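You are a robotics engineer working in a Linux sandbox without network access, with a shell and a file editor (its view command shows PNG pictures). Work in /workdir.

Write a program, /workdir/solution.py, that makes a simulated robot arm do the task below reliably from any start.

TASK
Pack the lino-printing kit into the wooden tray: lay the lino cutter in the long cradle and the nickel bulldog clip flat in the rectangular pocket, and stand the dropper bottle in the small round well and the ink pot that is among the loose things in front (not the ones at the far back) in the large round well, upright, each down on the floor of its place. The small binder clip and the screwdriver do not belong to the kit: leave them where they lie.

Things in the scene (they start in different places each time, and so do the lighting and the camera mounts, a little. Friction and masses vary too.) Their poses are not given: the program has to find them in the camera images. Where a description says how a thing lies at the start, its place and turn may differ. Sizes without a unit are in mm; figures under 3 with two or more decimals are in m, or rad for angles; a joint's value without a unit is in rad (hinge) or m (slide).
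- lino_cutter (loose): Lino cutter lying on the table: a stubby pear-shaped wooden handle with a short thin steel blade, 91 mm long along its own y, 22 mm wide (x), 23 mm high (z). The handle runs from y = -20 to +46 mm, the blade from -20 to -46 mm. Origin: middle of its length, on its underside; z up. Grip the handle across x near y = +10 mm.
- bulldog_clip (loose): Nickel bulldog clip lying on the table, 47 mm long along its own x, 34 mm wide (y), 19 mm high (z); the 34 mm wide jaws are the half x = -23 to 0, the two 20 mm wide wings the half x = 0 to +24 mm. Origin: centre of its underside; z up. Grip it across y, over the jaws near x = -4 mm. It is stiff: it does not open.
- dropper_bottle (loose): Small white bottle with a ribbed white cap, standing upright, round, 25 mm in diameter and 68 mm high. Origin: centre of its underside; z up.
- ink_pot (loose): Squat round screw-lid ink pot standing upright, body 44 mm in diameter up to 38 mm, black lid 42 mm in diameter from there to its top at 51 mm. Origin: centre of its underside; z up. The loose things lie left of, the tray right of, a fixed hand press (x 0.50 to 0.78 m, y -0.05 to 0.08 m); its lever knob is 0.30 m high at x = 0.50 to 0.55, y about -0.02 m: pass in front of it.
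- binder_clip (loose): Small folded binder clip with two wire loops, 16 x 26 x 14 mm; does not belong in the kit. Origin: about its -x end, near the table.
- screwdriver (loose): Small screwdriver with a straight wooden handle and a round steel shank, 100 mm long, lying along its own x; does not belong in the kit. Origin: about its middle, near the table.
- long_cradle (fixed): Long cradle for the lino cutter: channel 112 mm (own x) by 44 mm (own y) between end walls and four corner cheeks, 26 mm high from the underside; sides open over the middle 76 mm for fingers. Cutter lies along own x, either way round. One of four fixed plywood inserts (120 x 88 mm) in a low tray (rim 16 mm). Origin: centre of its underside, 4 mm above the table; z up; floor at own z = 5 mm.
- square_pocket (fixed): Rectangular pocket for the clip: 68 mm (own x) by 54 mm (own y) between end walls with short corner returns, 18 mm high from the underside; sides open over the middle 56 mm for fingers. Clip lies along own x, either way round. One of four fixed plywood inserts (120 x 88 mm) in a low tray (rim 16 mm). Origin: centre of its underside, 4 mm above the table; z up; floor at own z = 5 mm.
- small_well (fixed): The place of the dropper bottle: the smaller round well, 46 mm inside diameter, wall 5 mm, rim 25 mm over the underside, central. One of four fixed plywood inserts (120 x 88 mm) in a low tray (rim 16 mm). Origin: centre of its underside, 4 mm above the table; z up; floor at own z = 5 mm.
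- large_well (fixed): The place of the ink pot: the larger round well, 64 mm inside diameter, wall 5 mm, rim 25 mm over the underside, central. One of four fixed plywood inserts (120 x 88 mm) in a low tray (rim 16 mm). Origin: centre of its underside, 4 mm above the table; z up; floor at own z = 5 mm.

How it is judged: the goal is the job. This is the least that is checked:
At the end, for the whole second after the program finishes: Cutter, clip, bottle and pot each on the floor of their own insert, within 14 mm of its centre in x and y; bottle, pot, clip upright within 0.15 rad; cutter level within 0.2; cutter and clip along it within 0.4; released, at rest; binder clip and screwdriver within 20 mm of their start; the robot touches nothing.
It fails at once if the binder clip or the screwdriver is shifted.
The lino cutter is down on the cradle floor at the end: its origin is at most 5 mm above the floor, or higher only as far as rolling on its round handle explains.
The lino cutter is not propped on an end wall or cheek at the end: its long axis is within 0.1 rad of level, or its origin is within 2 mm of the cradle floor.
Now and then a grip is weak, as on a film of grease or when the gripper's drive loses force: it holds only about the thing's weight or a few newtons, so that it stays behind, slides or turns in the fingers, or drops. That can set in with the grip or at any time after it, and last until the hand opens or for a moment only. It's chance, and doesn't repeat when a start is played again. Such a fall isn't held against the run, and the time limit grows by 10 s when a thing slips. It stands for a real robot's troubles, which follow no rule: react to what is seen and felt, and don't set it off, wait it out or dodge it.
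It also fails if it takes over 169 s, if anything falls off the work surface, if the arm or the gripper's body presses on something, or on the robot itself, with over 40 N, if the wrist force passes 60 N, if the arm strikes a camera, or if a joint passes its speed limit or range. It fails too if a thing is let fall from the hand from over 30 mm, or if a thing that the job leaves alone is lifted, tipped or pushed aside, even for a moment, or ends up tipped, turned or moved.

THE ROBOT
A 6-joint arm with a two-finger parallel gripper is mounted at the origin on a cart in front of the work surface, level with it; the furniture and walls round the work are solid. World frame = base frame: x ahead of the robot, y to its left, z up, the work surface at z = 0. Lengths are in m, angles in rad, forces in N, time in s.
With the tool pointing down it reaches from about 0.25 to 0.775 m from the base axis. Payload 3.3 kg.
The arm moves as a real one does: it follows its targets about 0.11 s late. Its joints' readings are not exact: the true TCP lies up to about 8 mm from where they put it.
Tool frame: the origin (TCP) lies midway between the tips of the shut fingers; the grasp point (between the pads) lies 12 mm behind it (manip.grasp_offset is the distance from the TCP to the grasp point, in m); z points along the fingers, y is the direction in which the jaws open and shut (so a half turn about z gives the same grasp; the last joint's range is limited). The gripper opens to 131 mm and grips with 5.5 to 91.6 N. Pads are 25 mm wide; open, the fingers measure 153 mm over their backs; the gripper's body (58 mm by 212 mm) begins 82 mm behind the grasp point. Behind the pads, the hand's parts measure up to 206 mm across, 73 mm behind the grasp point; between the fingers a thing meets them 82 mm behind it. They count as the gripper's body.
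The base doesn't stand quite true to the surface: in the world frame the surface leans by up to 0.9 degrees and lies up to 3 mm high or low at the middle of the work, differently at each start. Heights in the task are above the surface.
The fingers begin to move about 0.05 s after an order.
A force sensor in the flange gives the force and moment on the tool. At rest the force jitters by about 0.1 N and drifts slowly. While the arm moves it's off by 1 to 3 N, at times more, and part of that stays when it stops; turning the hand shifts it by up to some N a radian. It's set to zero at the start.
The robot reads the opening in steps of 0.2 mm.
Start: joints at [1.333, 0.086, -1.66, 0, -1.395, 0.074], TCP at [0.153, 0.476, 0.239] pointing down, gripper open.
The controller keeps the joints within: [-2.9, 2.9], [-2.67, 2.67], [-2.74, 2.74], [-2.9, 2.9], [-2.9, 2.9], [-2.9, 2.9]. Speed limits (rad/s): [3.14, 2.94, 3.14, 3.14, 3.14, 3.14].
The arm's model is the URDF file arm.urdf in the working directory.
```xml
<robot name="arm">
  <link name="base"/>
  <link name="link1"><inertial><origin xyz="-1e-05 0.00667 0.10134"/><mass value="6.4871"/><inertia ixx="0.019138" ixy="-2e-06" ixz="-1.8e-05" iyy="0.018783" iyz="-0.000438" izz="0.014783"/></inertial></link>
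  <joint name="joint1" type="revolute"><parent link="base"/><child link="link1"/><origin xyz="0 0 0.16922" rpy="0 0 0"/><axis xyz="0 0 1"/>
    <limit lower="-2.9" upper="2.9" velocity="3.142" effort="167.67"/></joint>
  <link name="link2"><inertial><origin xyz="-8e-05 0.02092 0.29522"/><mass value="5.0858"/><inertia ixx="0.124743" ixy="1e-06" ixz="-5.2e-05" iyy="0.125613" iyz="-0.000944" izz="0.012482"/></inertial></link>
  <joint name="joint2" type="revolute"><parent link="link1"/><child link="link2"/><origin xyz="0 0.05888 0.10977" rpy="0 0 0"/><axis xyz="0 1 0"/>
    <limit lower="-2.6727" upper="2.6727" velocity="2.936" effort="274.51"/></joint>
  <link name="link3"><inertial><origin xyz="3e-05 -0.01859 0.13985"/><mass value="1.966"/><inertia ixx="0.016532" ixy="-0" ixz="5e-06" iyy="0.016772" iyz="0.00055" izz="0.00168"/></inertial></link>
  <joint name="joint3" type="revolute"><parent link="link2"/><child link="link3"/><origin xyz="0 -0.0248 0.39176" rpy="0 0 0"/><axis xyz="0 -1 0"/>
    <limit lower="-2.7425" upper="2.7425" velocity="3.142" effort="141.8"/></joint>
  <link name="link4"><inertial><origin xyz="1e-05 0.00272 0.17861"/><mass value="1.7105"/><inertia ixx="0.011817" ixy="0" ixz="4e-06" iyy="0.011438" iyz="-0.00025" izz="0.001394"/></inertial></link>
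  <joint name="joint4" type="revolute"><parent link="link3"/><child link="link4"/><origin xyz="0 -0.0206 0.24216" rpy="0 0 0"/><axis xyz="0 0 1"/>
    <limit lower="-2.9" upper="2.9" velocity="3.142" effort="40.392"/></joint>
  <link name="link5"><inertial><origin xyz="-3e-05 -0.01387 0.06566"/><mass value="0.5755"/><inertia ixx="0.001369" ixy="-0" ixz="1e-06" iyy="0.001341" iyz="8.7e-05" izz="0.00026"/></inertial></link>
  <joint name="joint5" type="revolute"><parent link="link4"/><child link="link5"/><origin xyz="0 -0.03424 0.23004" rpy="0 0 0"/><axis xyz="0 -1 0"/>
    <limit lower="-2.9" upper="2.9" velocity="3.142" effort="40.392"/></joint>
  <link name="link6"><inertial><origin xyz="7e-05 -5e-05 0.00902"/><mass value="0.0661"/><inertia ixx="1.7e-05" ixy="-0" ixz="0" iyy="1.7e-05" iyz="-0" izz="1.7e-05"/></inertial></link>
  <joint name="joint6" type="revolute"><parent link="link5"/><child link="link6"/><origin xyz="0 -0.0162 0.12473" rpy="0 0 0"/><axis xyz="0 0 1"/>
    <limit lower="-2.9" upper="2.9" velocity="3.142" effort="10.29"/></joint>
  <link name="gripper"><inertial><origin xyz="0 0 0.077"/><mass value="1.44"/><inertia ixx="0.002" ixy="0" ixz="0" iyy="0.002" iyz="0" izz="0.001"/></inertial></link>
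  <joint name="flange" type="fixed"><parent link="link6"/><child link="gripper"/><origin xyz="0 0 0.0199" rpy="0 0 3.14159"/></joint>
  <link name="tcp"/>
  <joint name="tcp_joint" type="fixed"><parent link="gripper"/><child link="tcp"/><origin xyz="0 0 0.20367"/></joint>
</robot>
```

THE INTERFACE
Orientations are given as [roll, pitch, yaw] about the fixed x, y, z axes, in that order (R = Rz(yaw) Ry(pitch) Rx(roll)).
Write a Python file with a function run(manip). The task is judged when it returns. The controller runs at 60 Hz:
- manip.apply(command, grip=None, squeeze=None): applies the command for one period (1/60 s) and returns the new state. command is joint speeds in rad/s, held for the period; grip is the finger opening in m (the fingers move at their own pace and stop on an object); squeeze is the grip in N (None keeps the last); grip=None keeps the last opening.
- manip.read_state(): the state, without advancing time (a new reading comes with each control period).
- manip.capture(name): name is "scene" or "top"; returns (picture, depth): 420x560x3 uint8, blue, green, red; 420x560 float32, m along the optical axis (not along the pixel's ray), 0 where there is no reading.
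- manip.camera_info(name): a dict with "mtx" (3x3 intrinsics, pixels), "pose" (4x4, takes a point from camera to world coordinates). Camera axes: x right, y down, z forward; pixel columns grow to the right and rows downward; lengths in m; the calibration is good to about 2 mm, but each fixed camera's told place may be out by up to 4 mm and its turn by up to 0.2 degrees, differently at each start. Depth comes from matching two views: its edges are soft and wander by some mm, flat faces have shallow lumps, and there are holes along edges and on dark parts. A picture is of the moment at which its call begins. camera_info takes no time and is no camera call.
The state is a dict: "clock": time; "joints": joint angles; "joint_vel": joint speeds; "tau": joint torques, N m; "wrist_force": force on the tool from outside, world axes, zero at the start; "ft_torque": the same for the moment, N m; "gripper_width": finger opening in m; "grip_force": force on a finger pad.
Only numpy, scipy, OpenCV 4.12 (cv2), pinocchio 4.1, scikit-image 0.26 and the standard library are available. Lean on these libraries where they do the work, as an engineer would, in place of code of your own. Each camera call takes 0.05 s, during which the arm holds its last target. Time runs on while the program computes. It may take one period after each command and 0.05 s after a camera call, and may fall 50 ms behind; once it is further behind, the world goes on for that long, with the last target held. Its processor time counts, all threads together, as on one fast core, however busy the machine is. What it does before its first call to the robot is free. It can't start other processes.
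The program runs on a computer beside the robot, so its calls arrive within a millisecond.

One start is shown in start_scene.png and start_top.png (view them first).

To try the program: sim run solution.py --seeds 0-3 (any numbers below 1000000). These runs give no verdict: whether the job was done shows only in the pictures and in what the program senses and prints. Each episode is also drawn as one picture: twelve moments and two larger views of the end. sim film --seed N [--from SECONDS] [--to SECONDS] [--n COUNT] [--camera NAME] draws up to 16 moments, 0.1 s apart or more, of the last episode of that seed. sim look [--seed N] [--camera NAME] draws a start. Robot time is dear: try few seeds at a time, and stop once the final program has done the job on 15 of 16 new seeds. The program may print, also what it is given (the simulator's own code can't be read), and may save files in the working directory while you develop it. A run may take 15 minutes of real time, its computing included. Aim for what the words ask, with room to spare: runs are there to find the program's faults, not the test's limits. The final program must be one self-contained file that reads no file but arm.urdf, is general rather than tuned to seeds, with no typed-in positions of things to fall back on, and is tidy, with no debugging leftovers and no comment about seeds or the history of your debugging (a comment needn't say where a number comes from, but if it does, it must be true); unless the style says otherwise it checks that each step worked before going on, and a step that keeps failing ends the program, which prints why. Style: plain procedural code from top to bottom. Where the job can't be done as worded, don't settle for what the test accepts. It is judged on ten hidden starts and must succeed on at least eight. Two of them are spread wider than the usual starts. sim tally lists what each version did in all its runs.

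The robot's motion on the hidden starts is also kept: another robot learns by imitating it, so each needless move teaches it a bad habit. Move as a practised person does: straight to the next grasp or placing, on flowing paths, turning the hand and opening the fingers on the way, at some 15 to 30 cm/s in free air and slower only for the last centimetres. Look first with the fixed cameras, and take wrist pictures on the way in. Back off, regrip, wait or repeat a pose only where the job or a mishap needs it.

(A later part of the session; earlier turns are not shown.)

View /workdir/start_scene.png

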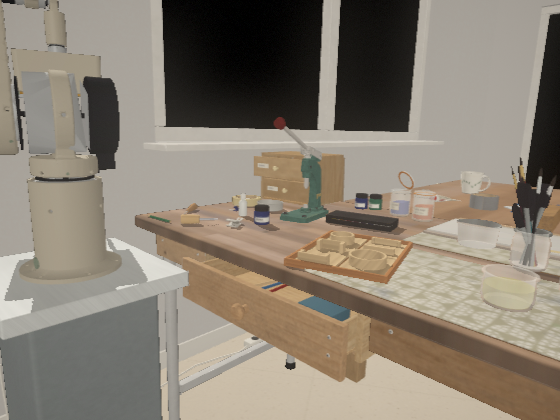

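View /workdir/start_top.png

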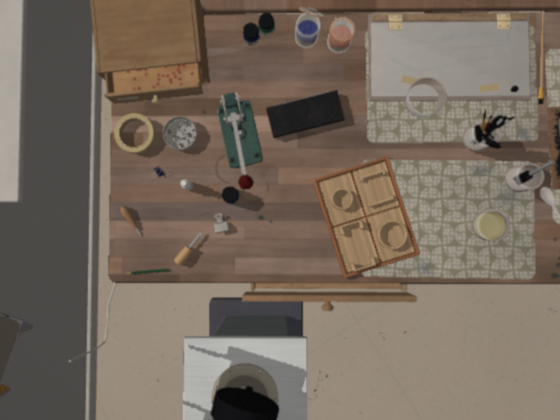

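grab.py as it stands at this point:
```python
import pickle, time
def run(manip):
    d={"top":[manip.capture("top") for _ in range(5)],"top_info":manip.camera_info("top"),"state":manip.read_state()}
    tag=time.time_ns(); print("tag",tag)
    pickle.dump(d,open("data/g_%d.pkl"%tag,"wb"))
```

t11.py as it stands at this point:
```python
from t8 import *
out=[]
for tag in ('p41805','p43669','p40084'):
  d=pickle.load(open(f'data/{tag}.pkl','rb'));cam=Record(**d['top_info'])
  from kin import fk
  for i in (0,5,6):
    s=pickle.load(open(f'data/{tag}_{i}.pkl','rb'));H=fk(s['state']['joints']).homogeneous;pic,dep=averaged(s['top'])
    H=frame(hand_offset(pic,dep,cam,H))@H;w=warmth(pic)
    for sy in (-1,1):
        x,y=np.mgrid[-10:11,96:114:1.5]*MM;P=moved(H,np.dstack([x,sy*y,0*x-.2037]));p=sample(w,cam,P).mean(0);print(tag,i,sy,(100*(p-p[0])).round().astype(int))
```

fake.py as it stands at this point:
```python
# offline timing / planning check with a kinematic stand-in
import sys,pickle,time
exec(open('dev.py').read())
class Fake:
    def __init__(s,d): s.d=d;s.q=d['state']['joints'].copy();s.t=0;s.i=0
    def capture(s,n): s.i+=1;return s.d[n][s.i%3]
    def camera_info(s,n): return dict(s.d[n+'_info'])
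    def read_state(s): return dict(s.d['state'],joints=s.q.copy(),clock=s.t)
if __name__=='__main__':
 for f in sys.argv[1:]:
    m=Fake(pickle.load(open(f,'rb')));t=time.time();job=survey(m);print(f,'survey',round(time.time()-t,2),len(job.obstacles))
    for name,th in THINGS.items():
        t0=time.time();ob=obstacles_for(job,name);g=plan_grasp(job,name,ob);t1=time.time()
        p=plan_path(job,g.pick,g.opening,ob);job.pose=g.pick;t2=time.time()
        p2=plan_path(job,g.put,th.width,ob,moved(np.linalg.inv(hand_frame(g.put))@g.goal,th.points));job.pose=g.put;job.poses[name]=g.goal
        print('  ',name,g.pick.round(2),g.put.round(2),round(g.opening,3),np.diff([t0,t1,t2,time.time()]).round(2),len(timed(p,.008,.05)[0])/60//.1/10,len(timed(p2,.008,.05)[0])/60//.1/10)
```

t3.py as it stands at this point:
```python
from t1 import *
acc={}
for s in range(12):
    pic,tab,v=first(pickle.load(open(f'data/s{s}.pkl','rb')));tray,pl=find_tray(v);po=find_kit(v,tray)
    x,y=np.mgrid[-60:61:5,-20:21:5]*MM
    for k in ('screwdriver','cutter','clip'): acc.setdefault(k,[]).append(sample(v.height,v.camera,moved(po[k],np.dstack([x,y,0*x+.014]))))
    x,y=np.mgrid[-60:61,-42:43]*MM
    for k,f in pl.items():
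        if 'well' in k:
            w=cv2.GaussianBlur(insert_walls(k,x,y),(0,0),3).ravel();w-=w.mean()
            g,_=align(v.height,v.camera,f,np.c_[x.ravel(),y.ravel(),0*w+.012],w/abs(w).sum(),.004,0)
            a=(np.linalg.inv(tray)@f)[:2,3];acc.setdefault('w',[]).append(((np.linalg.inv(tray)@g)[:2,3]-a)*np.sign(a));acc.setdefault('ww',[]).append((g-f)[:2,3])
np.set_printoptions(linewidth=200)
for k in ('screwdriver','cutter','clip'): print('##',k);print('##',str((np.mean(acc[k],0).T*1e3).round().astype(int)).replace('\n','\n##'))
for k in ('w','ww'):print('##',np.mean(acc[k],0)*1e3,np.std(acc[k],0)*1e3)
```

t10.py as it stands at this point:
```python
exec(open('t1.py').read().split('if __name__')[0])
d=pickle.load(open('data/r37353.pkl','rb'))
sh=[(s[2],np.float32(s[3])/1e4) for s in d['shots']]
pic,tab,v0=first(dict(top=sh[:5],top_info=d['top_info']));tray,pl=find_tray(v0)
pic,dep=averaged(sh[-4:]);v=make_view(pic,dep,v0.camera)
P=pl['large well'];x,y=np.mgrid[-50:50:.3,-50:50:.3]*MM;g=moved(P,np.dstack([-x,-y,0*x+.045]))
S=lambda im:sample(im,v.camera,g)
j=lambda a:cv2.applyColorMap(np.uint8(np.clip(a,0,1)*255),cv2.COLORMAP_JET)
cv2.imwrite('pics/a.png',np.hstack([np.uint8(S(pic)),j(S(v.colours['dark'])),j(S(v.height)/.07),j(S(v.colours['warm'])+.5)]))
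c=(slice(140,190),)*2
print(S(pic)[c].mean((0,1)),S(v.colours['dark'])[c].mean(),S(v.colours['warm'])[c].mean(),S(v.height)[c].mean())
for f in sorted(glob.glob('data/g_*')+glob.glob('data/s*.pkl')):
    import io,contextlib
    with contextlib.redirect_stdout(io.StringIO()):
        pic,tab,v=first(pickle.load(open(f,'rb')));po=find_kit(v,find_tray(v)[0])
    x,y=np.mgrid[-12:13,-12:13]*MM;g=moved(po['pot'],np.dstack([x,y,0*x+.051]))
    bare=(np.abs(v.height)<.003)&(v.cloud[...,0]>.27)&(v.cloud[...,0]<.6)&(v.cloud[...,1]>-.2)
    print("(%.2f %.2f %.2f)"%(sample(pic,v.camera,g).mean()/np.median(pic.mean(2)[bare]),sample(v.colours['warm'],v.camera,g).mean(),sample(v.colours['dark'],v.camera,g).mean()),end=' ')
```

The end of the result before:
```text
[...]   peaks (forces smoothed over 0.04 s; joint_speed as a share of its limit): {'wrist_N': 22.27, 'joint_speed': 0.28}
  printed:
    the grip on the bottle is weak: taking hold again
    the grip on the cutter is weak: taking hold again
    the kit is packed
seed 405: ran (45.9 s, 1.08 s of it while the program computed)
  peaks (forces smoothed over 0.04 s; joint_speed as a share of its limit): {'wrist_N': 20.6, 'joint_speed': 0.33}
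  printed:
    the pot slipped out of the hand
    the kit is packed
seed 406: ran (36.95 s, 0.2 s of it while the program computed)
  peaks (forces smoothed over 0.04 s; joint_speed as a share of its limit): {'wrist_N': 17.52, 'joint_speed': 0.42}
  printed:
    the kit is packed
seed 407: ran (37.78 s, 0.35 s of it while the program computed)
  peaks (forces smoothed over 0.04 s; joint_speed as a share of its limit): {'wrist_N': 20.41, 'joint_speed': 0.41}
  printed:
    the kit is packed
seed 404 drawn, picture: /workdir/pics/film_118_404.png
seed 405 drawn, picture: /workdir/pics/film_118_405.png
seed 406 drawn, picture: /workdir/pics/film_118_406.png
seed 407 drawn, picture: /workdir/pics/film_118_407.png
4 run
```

```bash
cd /workdir && export OMP_NUM_THREADS=1; mkdir -p data/old; for s in 400 403; do t=$(sim run grab.py --seeds $s | grep tag | awk '{print $2}'); mv data/g_$t.pkl data/s$s.pkl; done
python3 - <<'E'
exec(open('t1.py').read().split('if __name__')[0])
o=[]
for s in (400,403):
    d=pickle.load(open(f'data/s{s}.pkl','rb'));pic,tab,v=first(d)
    h=cv2.applyColorMap(np.uint8(np.clip(v.height/0.07,0,1)*255),cv2.COLORMAP_JET)
    o.append(np.hstack([a[130:300,90:320] for a in (pic.astype(np.uint8),h)]))
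cv2.imwrite('pics/a.png',cv2.resize(np.vstack(o),None,fx=4,fy=4,interpolation=cv2.INTER_CUBIC))
E
python3 fake.py data/s403.pkl
```

View /workdir/pics/a.png

View /workdir/pics/film_114_403.png

```text
DBG tray [ 0.472 -0.392] [0.86 0.8  0.74 0.71]
DBG pot 0.04 0.67 1.6 | DBG bottle 0.02 0.54 1.8 | DBG screwdriver 0.07 0.40 5.0 | DBG clip 0.09 0.49 1.0 | DBG cutter 0.15 0.35 0.9 | data/s403.pkl survey 0.68 3456
DBG path (0.04, 0.04, 0.0, 0.0) 0.0 2
DBG path (0.04, 0.04, 0.0, 0.0) 0.0 2
   bottle [0.44 0.   0.03 0.   0.  ] [ 0.42 -0.45  0.03 -0.78  0.  ] 0.051 [0.02 0.01 0.01] 3.1 3.0
DBG path (0.04, 0.04, 0.0, 0.16) 0.0 19
DBG path (0.04, 0.04, 0.16, 0.05) 0.0 26
   pot [0.51 0.21 0.03 0.52 0.  ] [ 0.54 -0.42  0.03 -0.51  0.  ] 0.07 [0.02 0.06 0.1 ] 4.0 3.8
DBG path (0.04, 0.04, 0.1, 0.28) 0.0 60
DBG path (0.04, 0.04, 0.28, 0.0) 0.01 56
   clip [0.6  0.1  0.   0.99 0.  ] [ 0.39 -0.37  0.01  0.27  0.  ] 0.06 [0.25 0.23 0.27] 4.1 3.8
DBG path (0.04, 0.04, 0.0, 0.1) 0.0 10
DBG path (0.065, 0.04, 0.1, 0.1) 0.08 53
   cutter [ 0.45  0.13  0.    1.25 -0.  ] [ 0.51 -0.33  0.01  0.27  0.  ] 0.047 [0.01 0.03 0.19] 3.2 3.1
```

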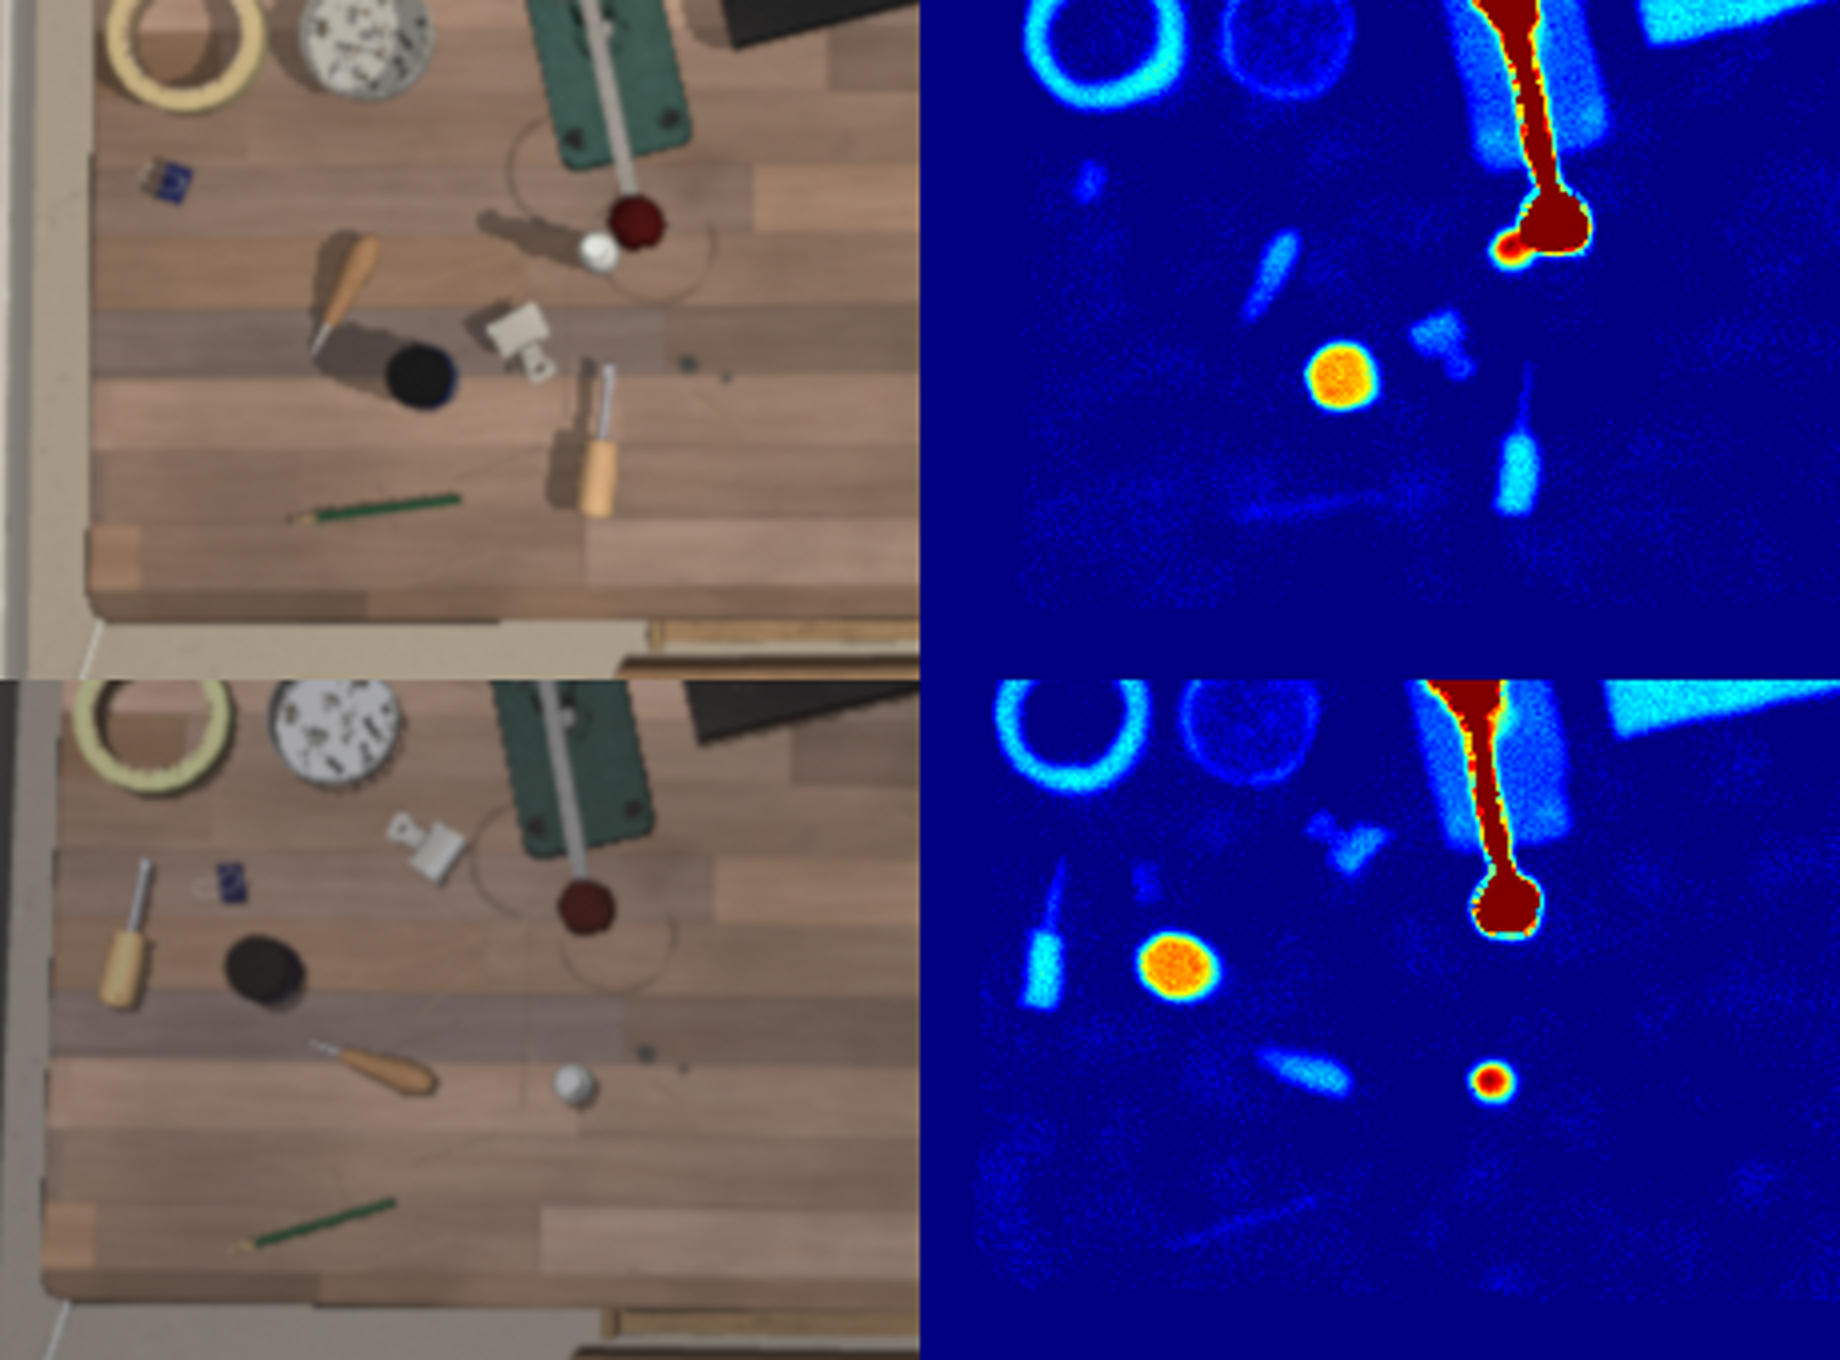

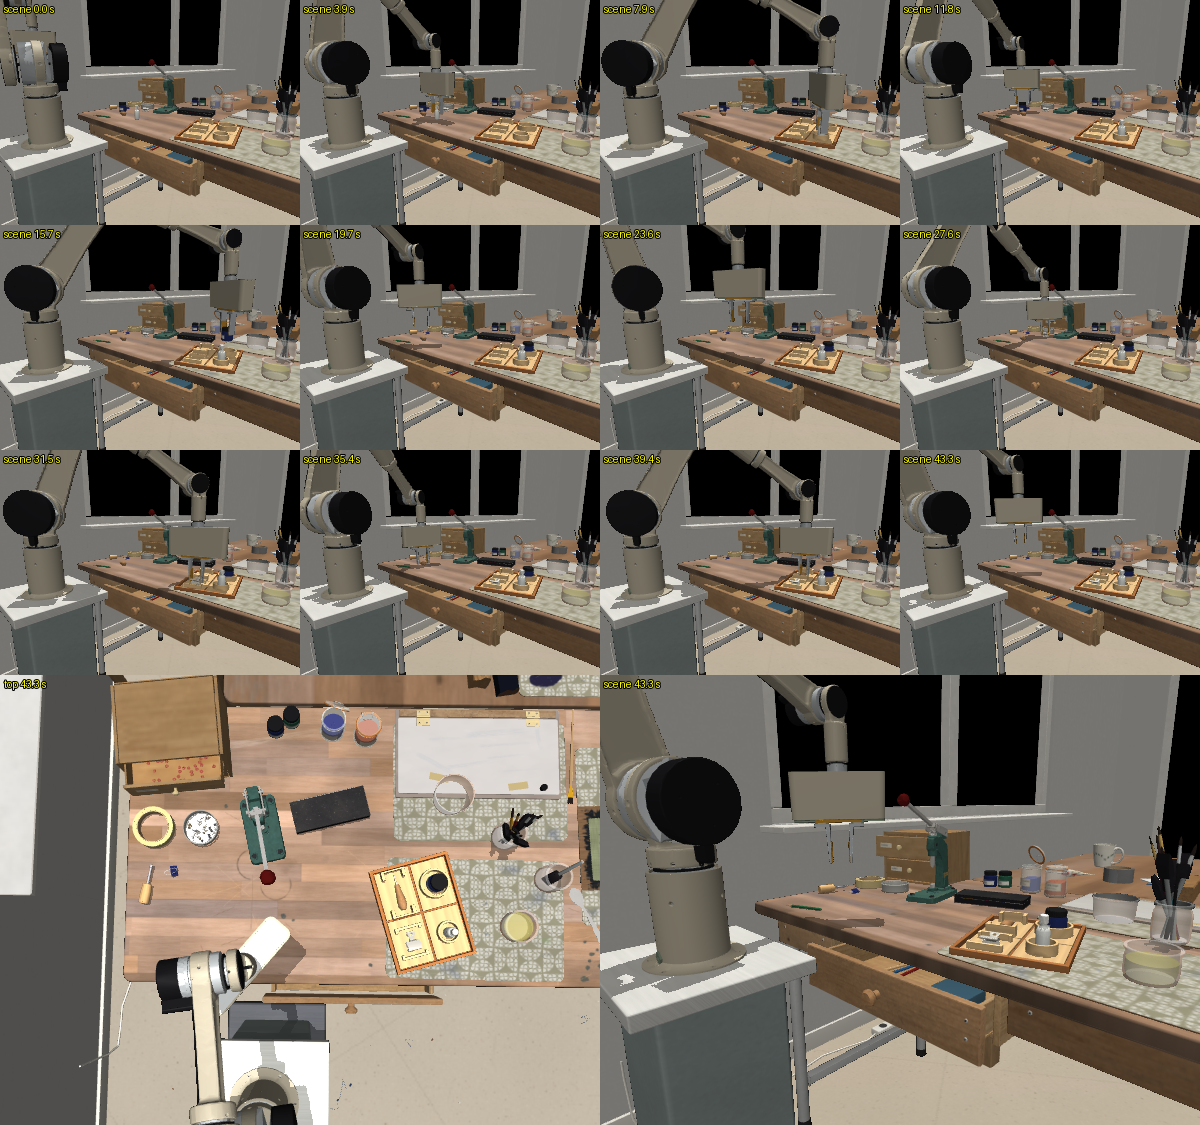

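```bash
cd /workdir && sim film --seed 403 --from 19.5 --to 23 --n 12 --camera scene; sim run devrec.py --seeds 403 | cut -c1-200 | sed -n 1,60p
```

```text
picture: /workdir/pics/part_4_403.png
seed 403: ran (44.08 s, 1.06 s of it while the program computed)
  peaks (forces smoothed over 0.04 s; joint_speed as a share of its limit): {'wrist_N': 19.67, 'joint_speed': 0.25}
  printed:
    DBG tray [ 0.472 -0.392] [0.89 0.78 0.76 0.72]
    DBG pot 0.03 0.67 1.6 | DBG bottle 0.02 0.54 1.8 | DBG screwdriver 0.07 0.40 4.7 | DBG clip 0.07 0.49 1.0 | DBG cutter 0.15 0.35 0.8 | DBG plan bottle t=0.5 [0.439 0.002 0.026 0.    0.   ] [ 0.424
    DBG path (0.04, 0.04, 0.0, 0.0) 0.0 2
    DBG sight [0.421 0.027 0.109] [0. 0. 0.] [ 0.8 -7.9 -0.5]
    DBG sight [0.439 0.01  0.028] [ 0.8 -7.9 -0.5] [-0.5 -1.4 -0.5]
    DBG path (0.04, 0.04, 0.0, 0.0) 0.0 2
    DBG grip bottle t=4.2 w=24.0 f=20.0
    DBG sight [ 0.427 -0.398  0.104] [ 0.5 -8.7 -0.7] [-4.4  2.9  2.1]
    DBG push [0.  0.5 9.6] 0.0011
    DBG carry bottle t=7.7 touched aside=0.6 above=1.5 w=24.0 f=20.0
    DBG sight [ 0.429 -0.449  0.035] [-3.9 -5.8  1.4] [-0.4 -0.   0. ]
    DBG plan pot t=7.8 [0.511 0.205 0.026 0.524 0.   ] [ 0.544 -0.421  0.035 -0.514  0.   ] 0.06999999999999999
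    DBG path (0.04, 0.04, 0.05, 0.1) 0.02 21
    DBG sight [0.48  0.189 0.106] [ 0.5 -8.4 -0.6] [ 2.6  1.7 -0.6]
    DBG sight [0.508 0.212 0.029] [ 2.9 -6.9 -1.2] [ 0.9 -0.4 -0. ]
    DBG misfit 0.07 DBG check bottle off [-2.4 -4.4  0. ] askew 0.00 tilt 0.00
    DBG path (0.04, 0.04, 0.16, 0.05) 0.0 26
    DBG grip pot t=12.4 w=43.5 f=20.0
    DBG sight [ 0.528 -0.367  0.103] [-3.9 -5.8  1.4] [ 0.1 -1.9 -2.2]
    DBG push [-0.   0.   6.3] 0.0005
    DBG carry pot t=16.8 touched aside=0.5 above=0.5 w=43.5 f=20.0
    DBG sight [ 0.548 -0.414  0.035] [-3.9 -7.2 -0.2] [-0.3 -0.9 -0.2]
    DBG plan clip t=17.0 [0.597 0.102 0.004 0.985 0.   ] [ 0.395 -0.365  0.013  0.271  0.   ] 0.06
    DBG path (0.04, 0.04, 0.1, 0.28) 0.0 60
    DBG sight [0.524 0.135 0.071] [ 3.1 -7.1 -1.2] [ 0.5 -0.8 -0.5]
    DBG push [-8.5 20.7  5.9] 0.0196
    the fingers were stopped on their way to the clip
    DBG path (0.04, 0.04, 0.22, 0.0) 0.0 34
    DBG stray clip [0.07]
    DBG found clip (array([0.599, 0.105, 0.   ]), array([0., 0., 1.]), array([0.56, 0.83, 0.  ]))
    DBG check clip off [318.2 399.   -9. ] askew 0.71 tilt 0.00
    DBG plan clip t=24.4 [0.6   0.107 0.004 0.982 0.   ] [ 0.401 -0.364  0.013  0.271  0.   ] 0.06
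    DBG path (0.04, 0.04, 0.05, 0.22) 0.0 36
    DBG sight [0.526 0.123 0.068] [ 3.6 -7.9 -1.6] [ 0.2 -0.1 -0.3]
    DBG sight [0.597 0.115 0.007] [ 3.5 -7.9 -1.6] [-0.9 -0.8 -0.5]
    DBG misfit 0.02 DBG check pot off [-1.  -3.9  0. ] askew 0.00 tilt 0.00
    DBG path (0.04, 0.04, 0.28, 0.0) 0.01 56
    DBG grip clip t=27.6 w=33.1 f=20.0
    DBG carry clip t=27.7 weak aside=511.0 above=-5.4 w=33.8 f=3.5
    the grip on the clip is weak: taking hold again
    DBG path (0.04, 0.04, 0.28, 0.0) 0.01 56
    DBG push [-0.4  1.6  7.6] 0.002
    DBG carry clip t=32.6 touched aside=0.6 above=2.2 w=33.1 f=20.0
    DBG sight [ 0.406 -0.358  0.013] [-4.  -6.2  1. ] [-0.3 -1.1 -0.7]
    DBG plan cutter t=32.7 [ 0.447  0.126  0.004  1.252 -0.   ] [ 0.507 -0.334  0.013  0.271  0.   ] 0.047
    DBG path (0.04, 0.04, 0.0, 0.1) 0.0 10
    DBG sight [0.399 0.095 0.074] [ 1.5 -8.1 -0.9] [ 1.7  1.8 -0.2]
    DBG sight [0.444 0.133 0.007] [ 3.1 -7.5 -1.4] [ 0.9  0.6 -0.2]
    DBG misfit 0.08 DBG check clip off [ 0.9 -3.2  0. ] askew -0.03 tilt 0.00
    DBG path (0.065, 0.04, 0.1, 0.1) 0.08 50
    DBG grip cutter t=36.5 w=20.7 f=20.0
    DBG push [-0.7  0.9  5.2] 0.0007
    DBG carry cutter t=40.1 touched aside=0.6 above=1.0 w=20.7 f=20.0
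    DBG sight [ 0.512 -0.327  0.013] [-4.1 -7.5 -0.1] [ 0.1 -0.6  0.6]
    DBG path (0.04, 0.04, 0.0, 0.0) 0.0 2
    DBG misfit 0.13 DBG check cutter off [ 0.5 -2.4  0. ] askew 0.01 tilt 0.00
    DBG misfit 0.08 DBG check bottle off [-2.4 -4.4  0. ] askew 0.00 tilt 0.00
```

```bash
cd /workdir && export OMP_NUM_THREADS=1; sim film --seed 403 --from 20.3 --to 21.3 --n 6 --camera top; f=$(ls -t data/r*.pkl | head -1); cat > t11.py <<E
exec(open('fake.py').read().split("if __name__")[0])
d=pickle.load(open('$f','rb'))
sh=[(s[2],np.float32(s[3])/1e4) for s in d['shots']]
job=survey(Fake(dict(top=sh[:3],top_info=d['top_info'],state=d['log'][0][2])));print()
ob=obstacles_for(job,'clip')
for c,g,s in d['log']:
    if 20.5<s['clock']<21.4 and round(s['clock']*60)%3==0:
        h=read_hand(job,s['joints']);p=np.r_[h[:3,3]+[.0036,-.0079,-.0016],np.arctan2(h[1,0],h[0,0]),0]
        print(round(s['clock'],2),p.round(3),np.round(s['wrist_force'],1),np.round(s['ft_torque'],2),(clearances([p],robot_boxes(.06,0),ob)*24).round())
hi=ob[(ob[:,2]>.03)&(abs(ob[:,1])<.12)]
print(hi[np.argsort(hi[:,0])][::4].round(3).tolist())
E
python3 t11.py
```

View /workdir/pics/part_4_403.png

```text
picture: /workdir/pics/part_5_403.png
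DBG tray [ 0.472 -0.392] [0.86 0.79 0.72 0.71]
DBG pot 0.04 0.67 1.6 | DBG bottle 0.02 0.54 1.8 | DBG screwdriver 0.08 0.40 4.3 | DBG clip 0.09 0.49 1.0 | DBG cutter 0.15 0.35 0.8 | 
20.55 [0.559 0.119 0.059 0.988 0.   ] [-0.   1.3  0.1] [0.07 0.03 0.  ] [[24. 24. 24. 24. 24. 24.]]
20.6 [0.566 0.116 0.056 0.988 0.   ] [0.5 1.  0. ] [ 0.04 -0.02  0.  ] [[24. 24. 24. 24. 24. 24.]]
20.65 [0.574 0.113 0.053 0.988 0.   ] [1.  0.8 0.4] [ 0.03 -0.07 -0.  ] [[24. 24. 24. 23. 24. 24.]]
20.7 [0.58  0.11  0.049 0.988 0.   ] [ 1.6 -0.  -0.3] [ 0.02 -0.11 -0.  ] [[24. 24. 24. 16. 24. 24.]]
20.75 [0.585 0.107 0.045 0.987 0.   ] [ 1.1  0.2 -0.2] [ 0.   -0.12 -0.  ] [[24. 24. 24. 10. 24. 24.]]
20.8 [0.59  0.105 0.041 0.987 0.   ] [ 0.3  0.5 -0.3] [ 0.03 -0.07  0.01] [[24. 24. 24.  5. 24. 24.]]
20.85 [0.593 0.104 0.036 0.988 0.   ] [-7.1 17.3  4.5] [0.6  0.07 0.53] [[24. 24. 24.  1. 24. 24.]]
20.9 [0.595 0.104 0.032 0.99  0.   ] [-3.6 21.7  5.4] [ 0.49 -0.41  0.98] [[24. 24. 24.  0. 24. 24.]]
20.95 [0.595 0.104 0.031 0.99  0.   ] [-5.7 14.4 -5.3] [0.89 0.55 0.62] [[24. 24. 24.  0. 24. 24.]]
21.0 [0.595 0.104 0.032 0.989 0.   ] [-2.5 12.7 -3.5] [0.82 0.31 0.62] [[24. 24. 24.  0. 24. 24.]]
21.05 [0.595 0.104 0.034 0.989 0.   ] [-2.2 12.3 -2.8] [0.83 0.32 0.6 ] [[24. 24. 24.  0. 24. 24.]]
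21.1 [0.595 0.104 0.035 0.988 0.   ] [-1.7 12.4 -3. ] [0.83 0.29 0.58] [[24. 24. 24.  0. 24. 24.]]
21.15 [0.595 0.104 0.036 0.988 0.   ] [-1.1 11.8 -3.1] [0.79 0.22 0.62] [[24. 24. 24.  0. 24. 24.]]
21.2 [0.594 0.104 0.037 0.988 0.   ] [-0.2 11.1 -2.9] [0.72 0.14 0.61] [[24. 24. 24.  1. 24. 24.]]
21.25 [0.593 0.104 0.038 0.988 0.   ] [-1.   9.2 -3.1] [0.67 0.2  0.47] [[24. 24. 24.  1. 24. 24.]]
21.3 [0.592 0.104 0.042 0.987 0.   ] [-0.9  7.5 -3.2] [0.55 0.19 0.32] [[24. 24. 24.  2. 24. 24.]]
21.35 [0.592 0.103 0.047 0.987 0.   ] [-0.5  4.7 -1.8] [0.31 0.09 0.14] [[24. 24. 24.  2. 24. 24.]]
[[0.4309999942779541, 0.006000000052154064, 0.04600000008940697], [0.4339999854564667, 0.004000000189989805, 0.06800000369548798], [0.43799999356269836, -0.007000000216066837, 0.04699999839067459], [0.4410000145435333, 0.007000000216066837, 0.06800000369548798], [0.4449999928474426, -0.0020000000949949026, 0.06800000369548798], [0.45100000500679016, 0.0, 0.04399999976158142], [0.5149999856948853, -0.02500000037252903, 0.24699999392032623], [0.5210000276565552, -0.013000000268220901, 0.2759999930858612], [0.5270000100135803, -0.023000000044703484, 0.2939999997615814], [0.5320000052452087, -0.027000000700354576, 0.2939999997615814], [0.5400000214576721, -0.020999999716877937, 0.2800000011920929], [0.550000011920929, -0.017000000923871994, 0.25200000405311584], [0.5659999847412109, -0.014999999664723873, 0.25], [0.5730000138282776, -0.014000000432133675, 0.2329999953508377], [0.5860000252723694, -0.010999999940395355, 0.23100000619888306], [0.5899999737739563, -0.008999999612569809, 0.23800000548362732], [0.6000000238418579, -0.007000000216066837, 0.2160000056028366], [0.6140000224113464, -0.004999999888241291, 0.21699999272823334], [0.625, -0.0, 0.21899999678134918], [0.6349999904632568, 0.0, 0.2150000035762787], [0.6470000147819519, -0.0020000000949949026, 0.19200000166893005], [0.6570000052452087, 0.0020000000949949026, 0.1770000010728836], [0.6700000166893005, 0.0020000000949949026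, 0.1720000058412552], [0.6710000038146973, 0.02500000037252903, 0.17599999904632568], [0.6729999780654907, -0.003000000026077032, 0.19900000095367432], [0.6740000247955322, 0.012000000104308128, 0.19599999487400055], [0.6779999732971191, 0.02500000037252903, 0.1979999989271164], [0.6850000023841858, 0.017999999225139618, 0.20000000298023224], [0.6869999766349792, -0.004000000189989805, 0.19099999964237213], [0.6980000138282776, 0.013000000268220901, 0.1860000044107437], [0.7070000171661377, 0.03400000184774399, 0.1379999965429306], [0.7080000042915344, 0.026000000536441803, 0.17299999296665192], [0.7110000252723694, 0.019999999552965164, 0.1599999964237213], [0.7149999737739563, 0.01899999938905239, 0.1899999976158142], [0.718999981880188, 0.035999998450279236, 0.18400000035762787], [0.7229999899864197, 0.03500000014901161, 0.17900000512599945], [0.7239999771118164, 0.017000000923871994, 0.1720000058412552], [0.7289999723434448, 0.010999999940395355, 0.1860000044107437], [0.734000027179718, 0.004000000189989805, 0.1550000011920929], [0.7350000143051147, 0.014000000432133675, 0.1589999943971634], [0.7459999918937683, 0.020999999716877937, 0.17599999904632568], [0.7590000033378601, 0.11400000005960464, 0.16200000047683716], [0.7609999775886536, 0.10100000351667404, 0.11800000071525574], [0.7699999809265137, 0.11100000143051147, 0.14900000393390656], [0.7749999761581421, 0.09799999743700027, 0.11999999731779099], [0.796999990940094, 0.10700000077486038, 0.11900000274181366]]
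```

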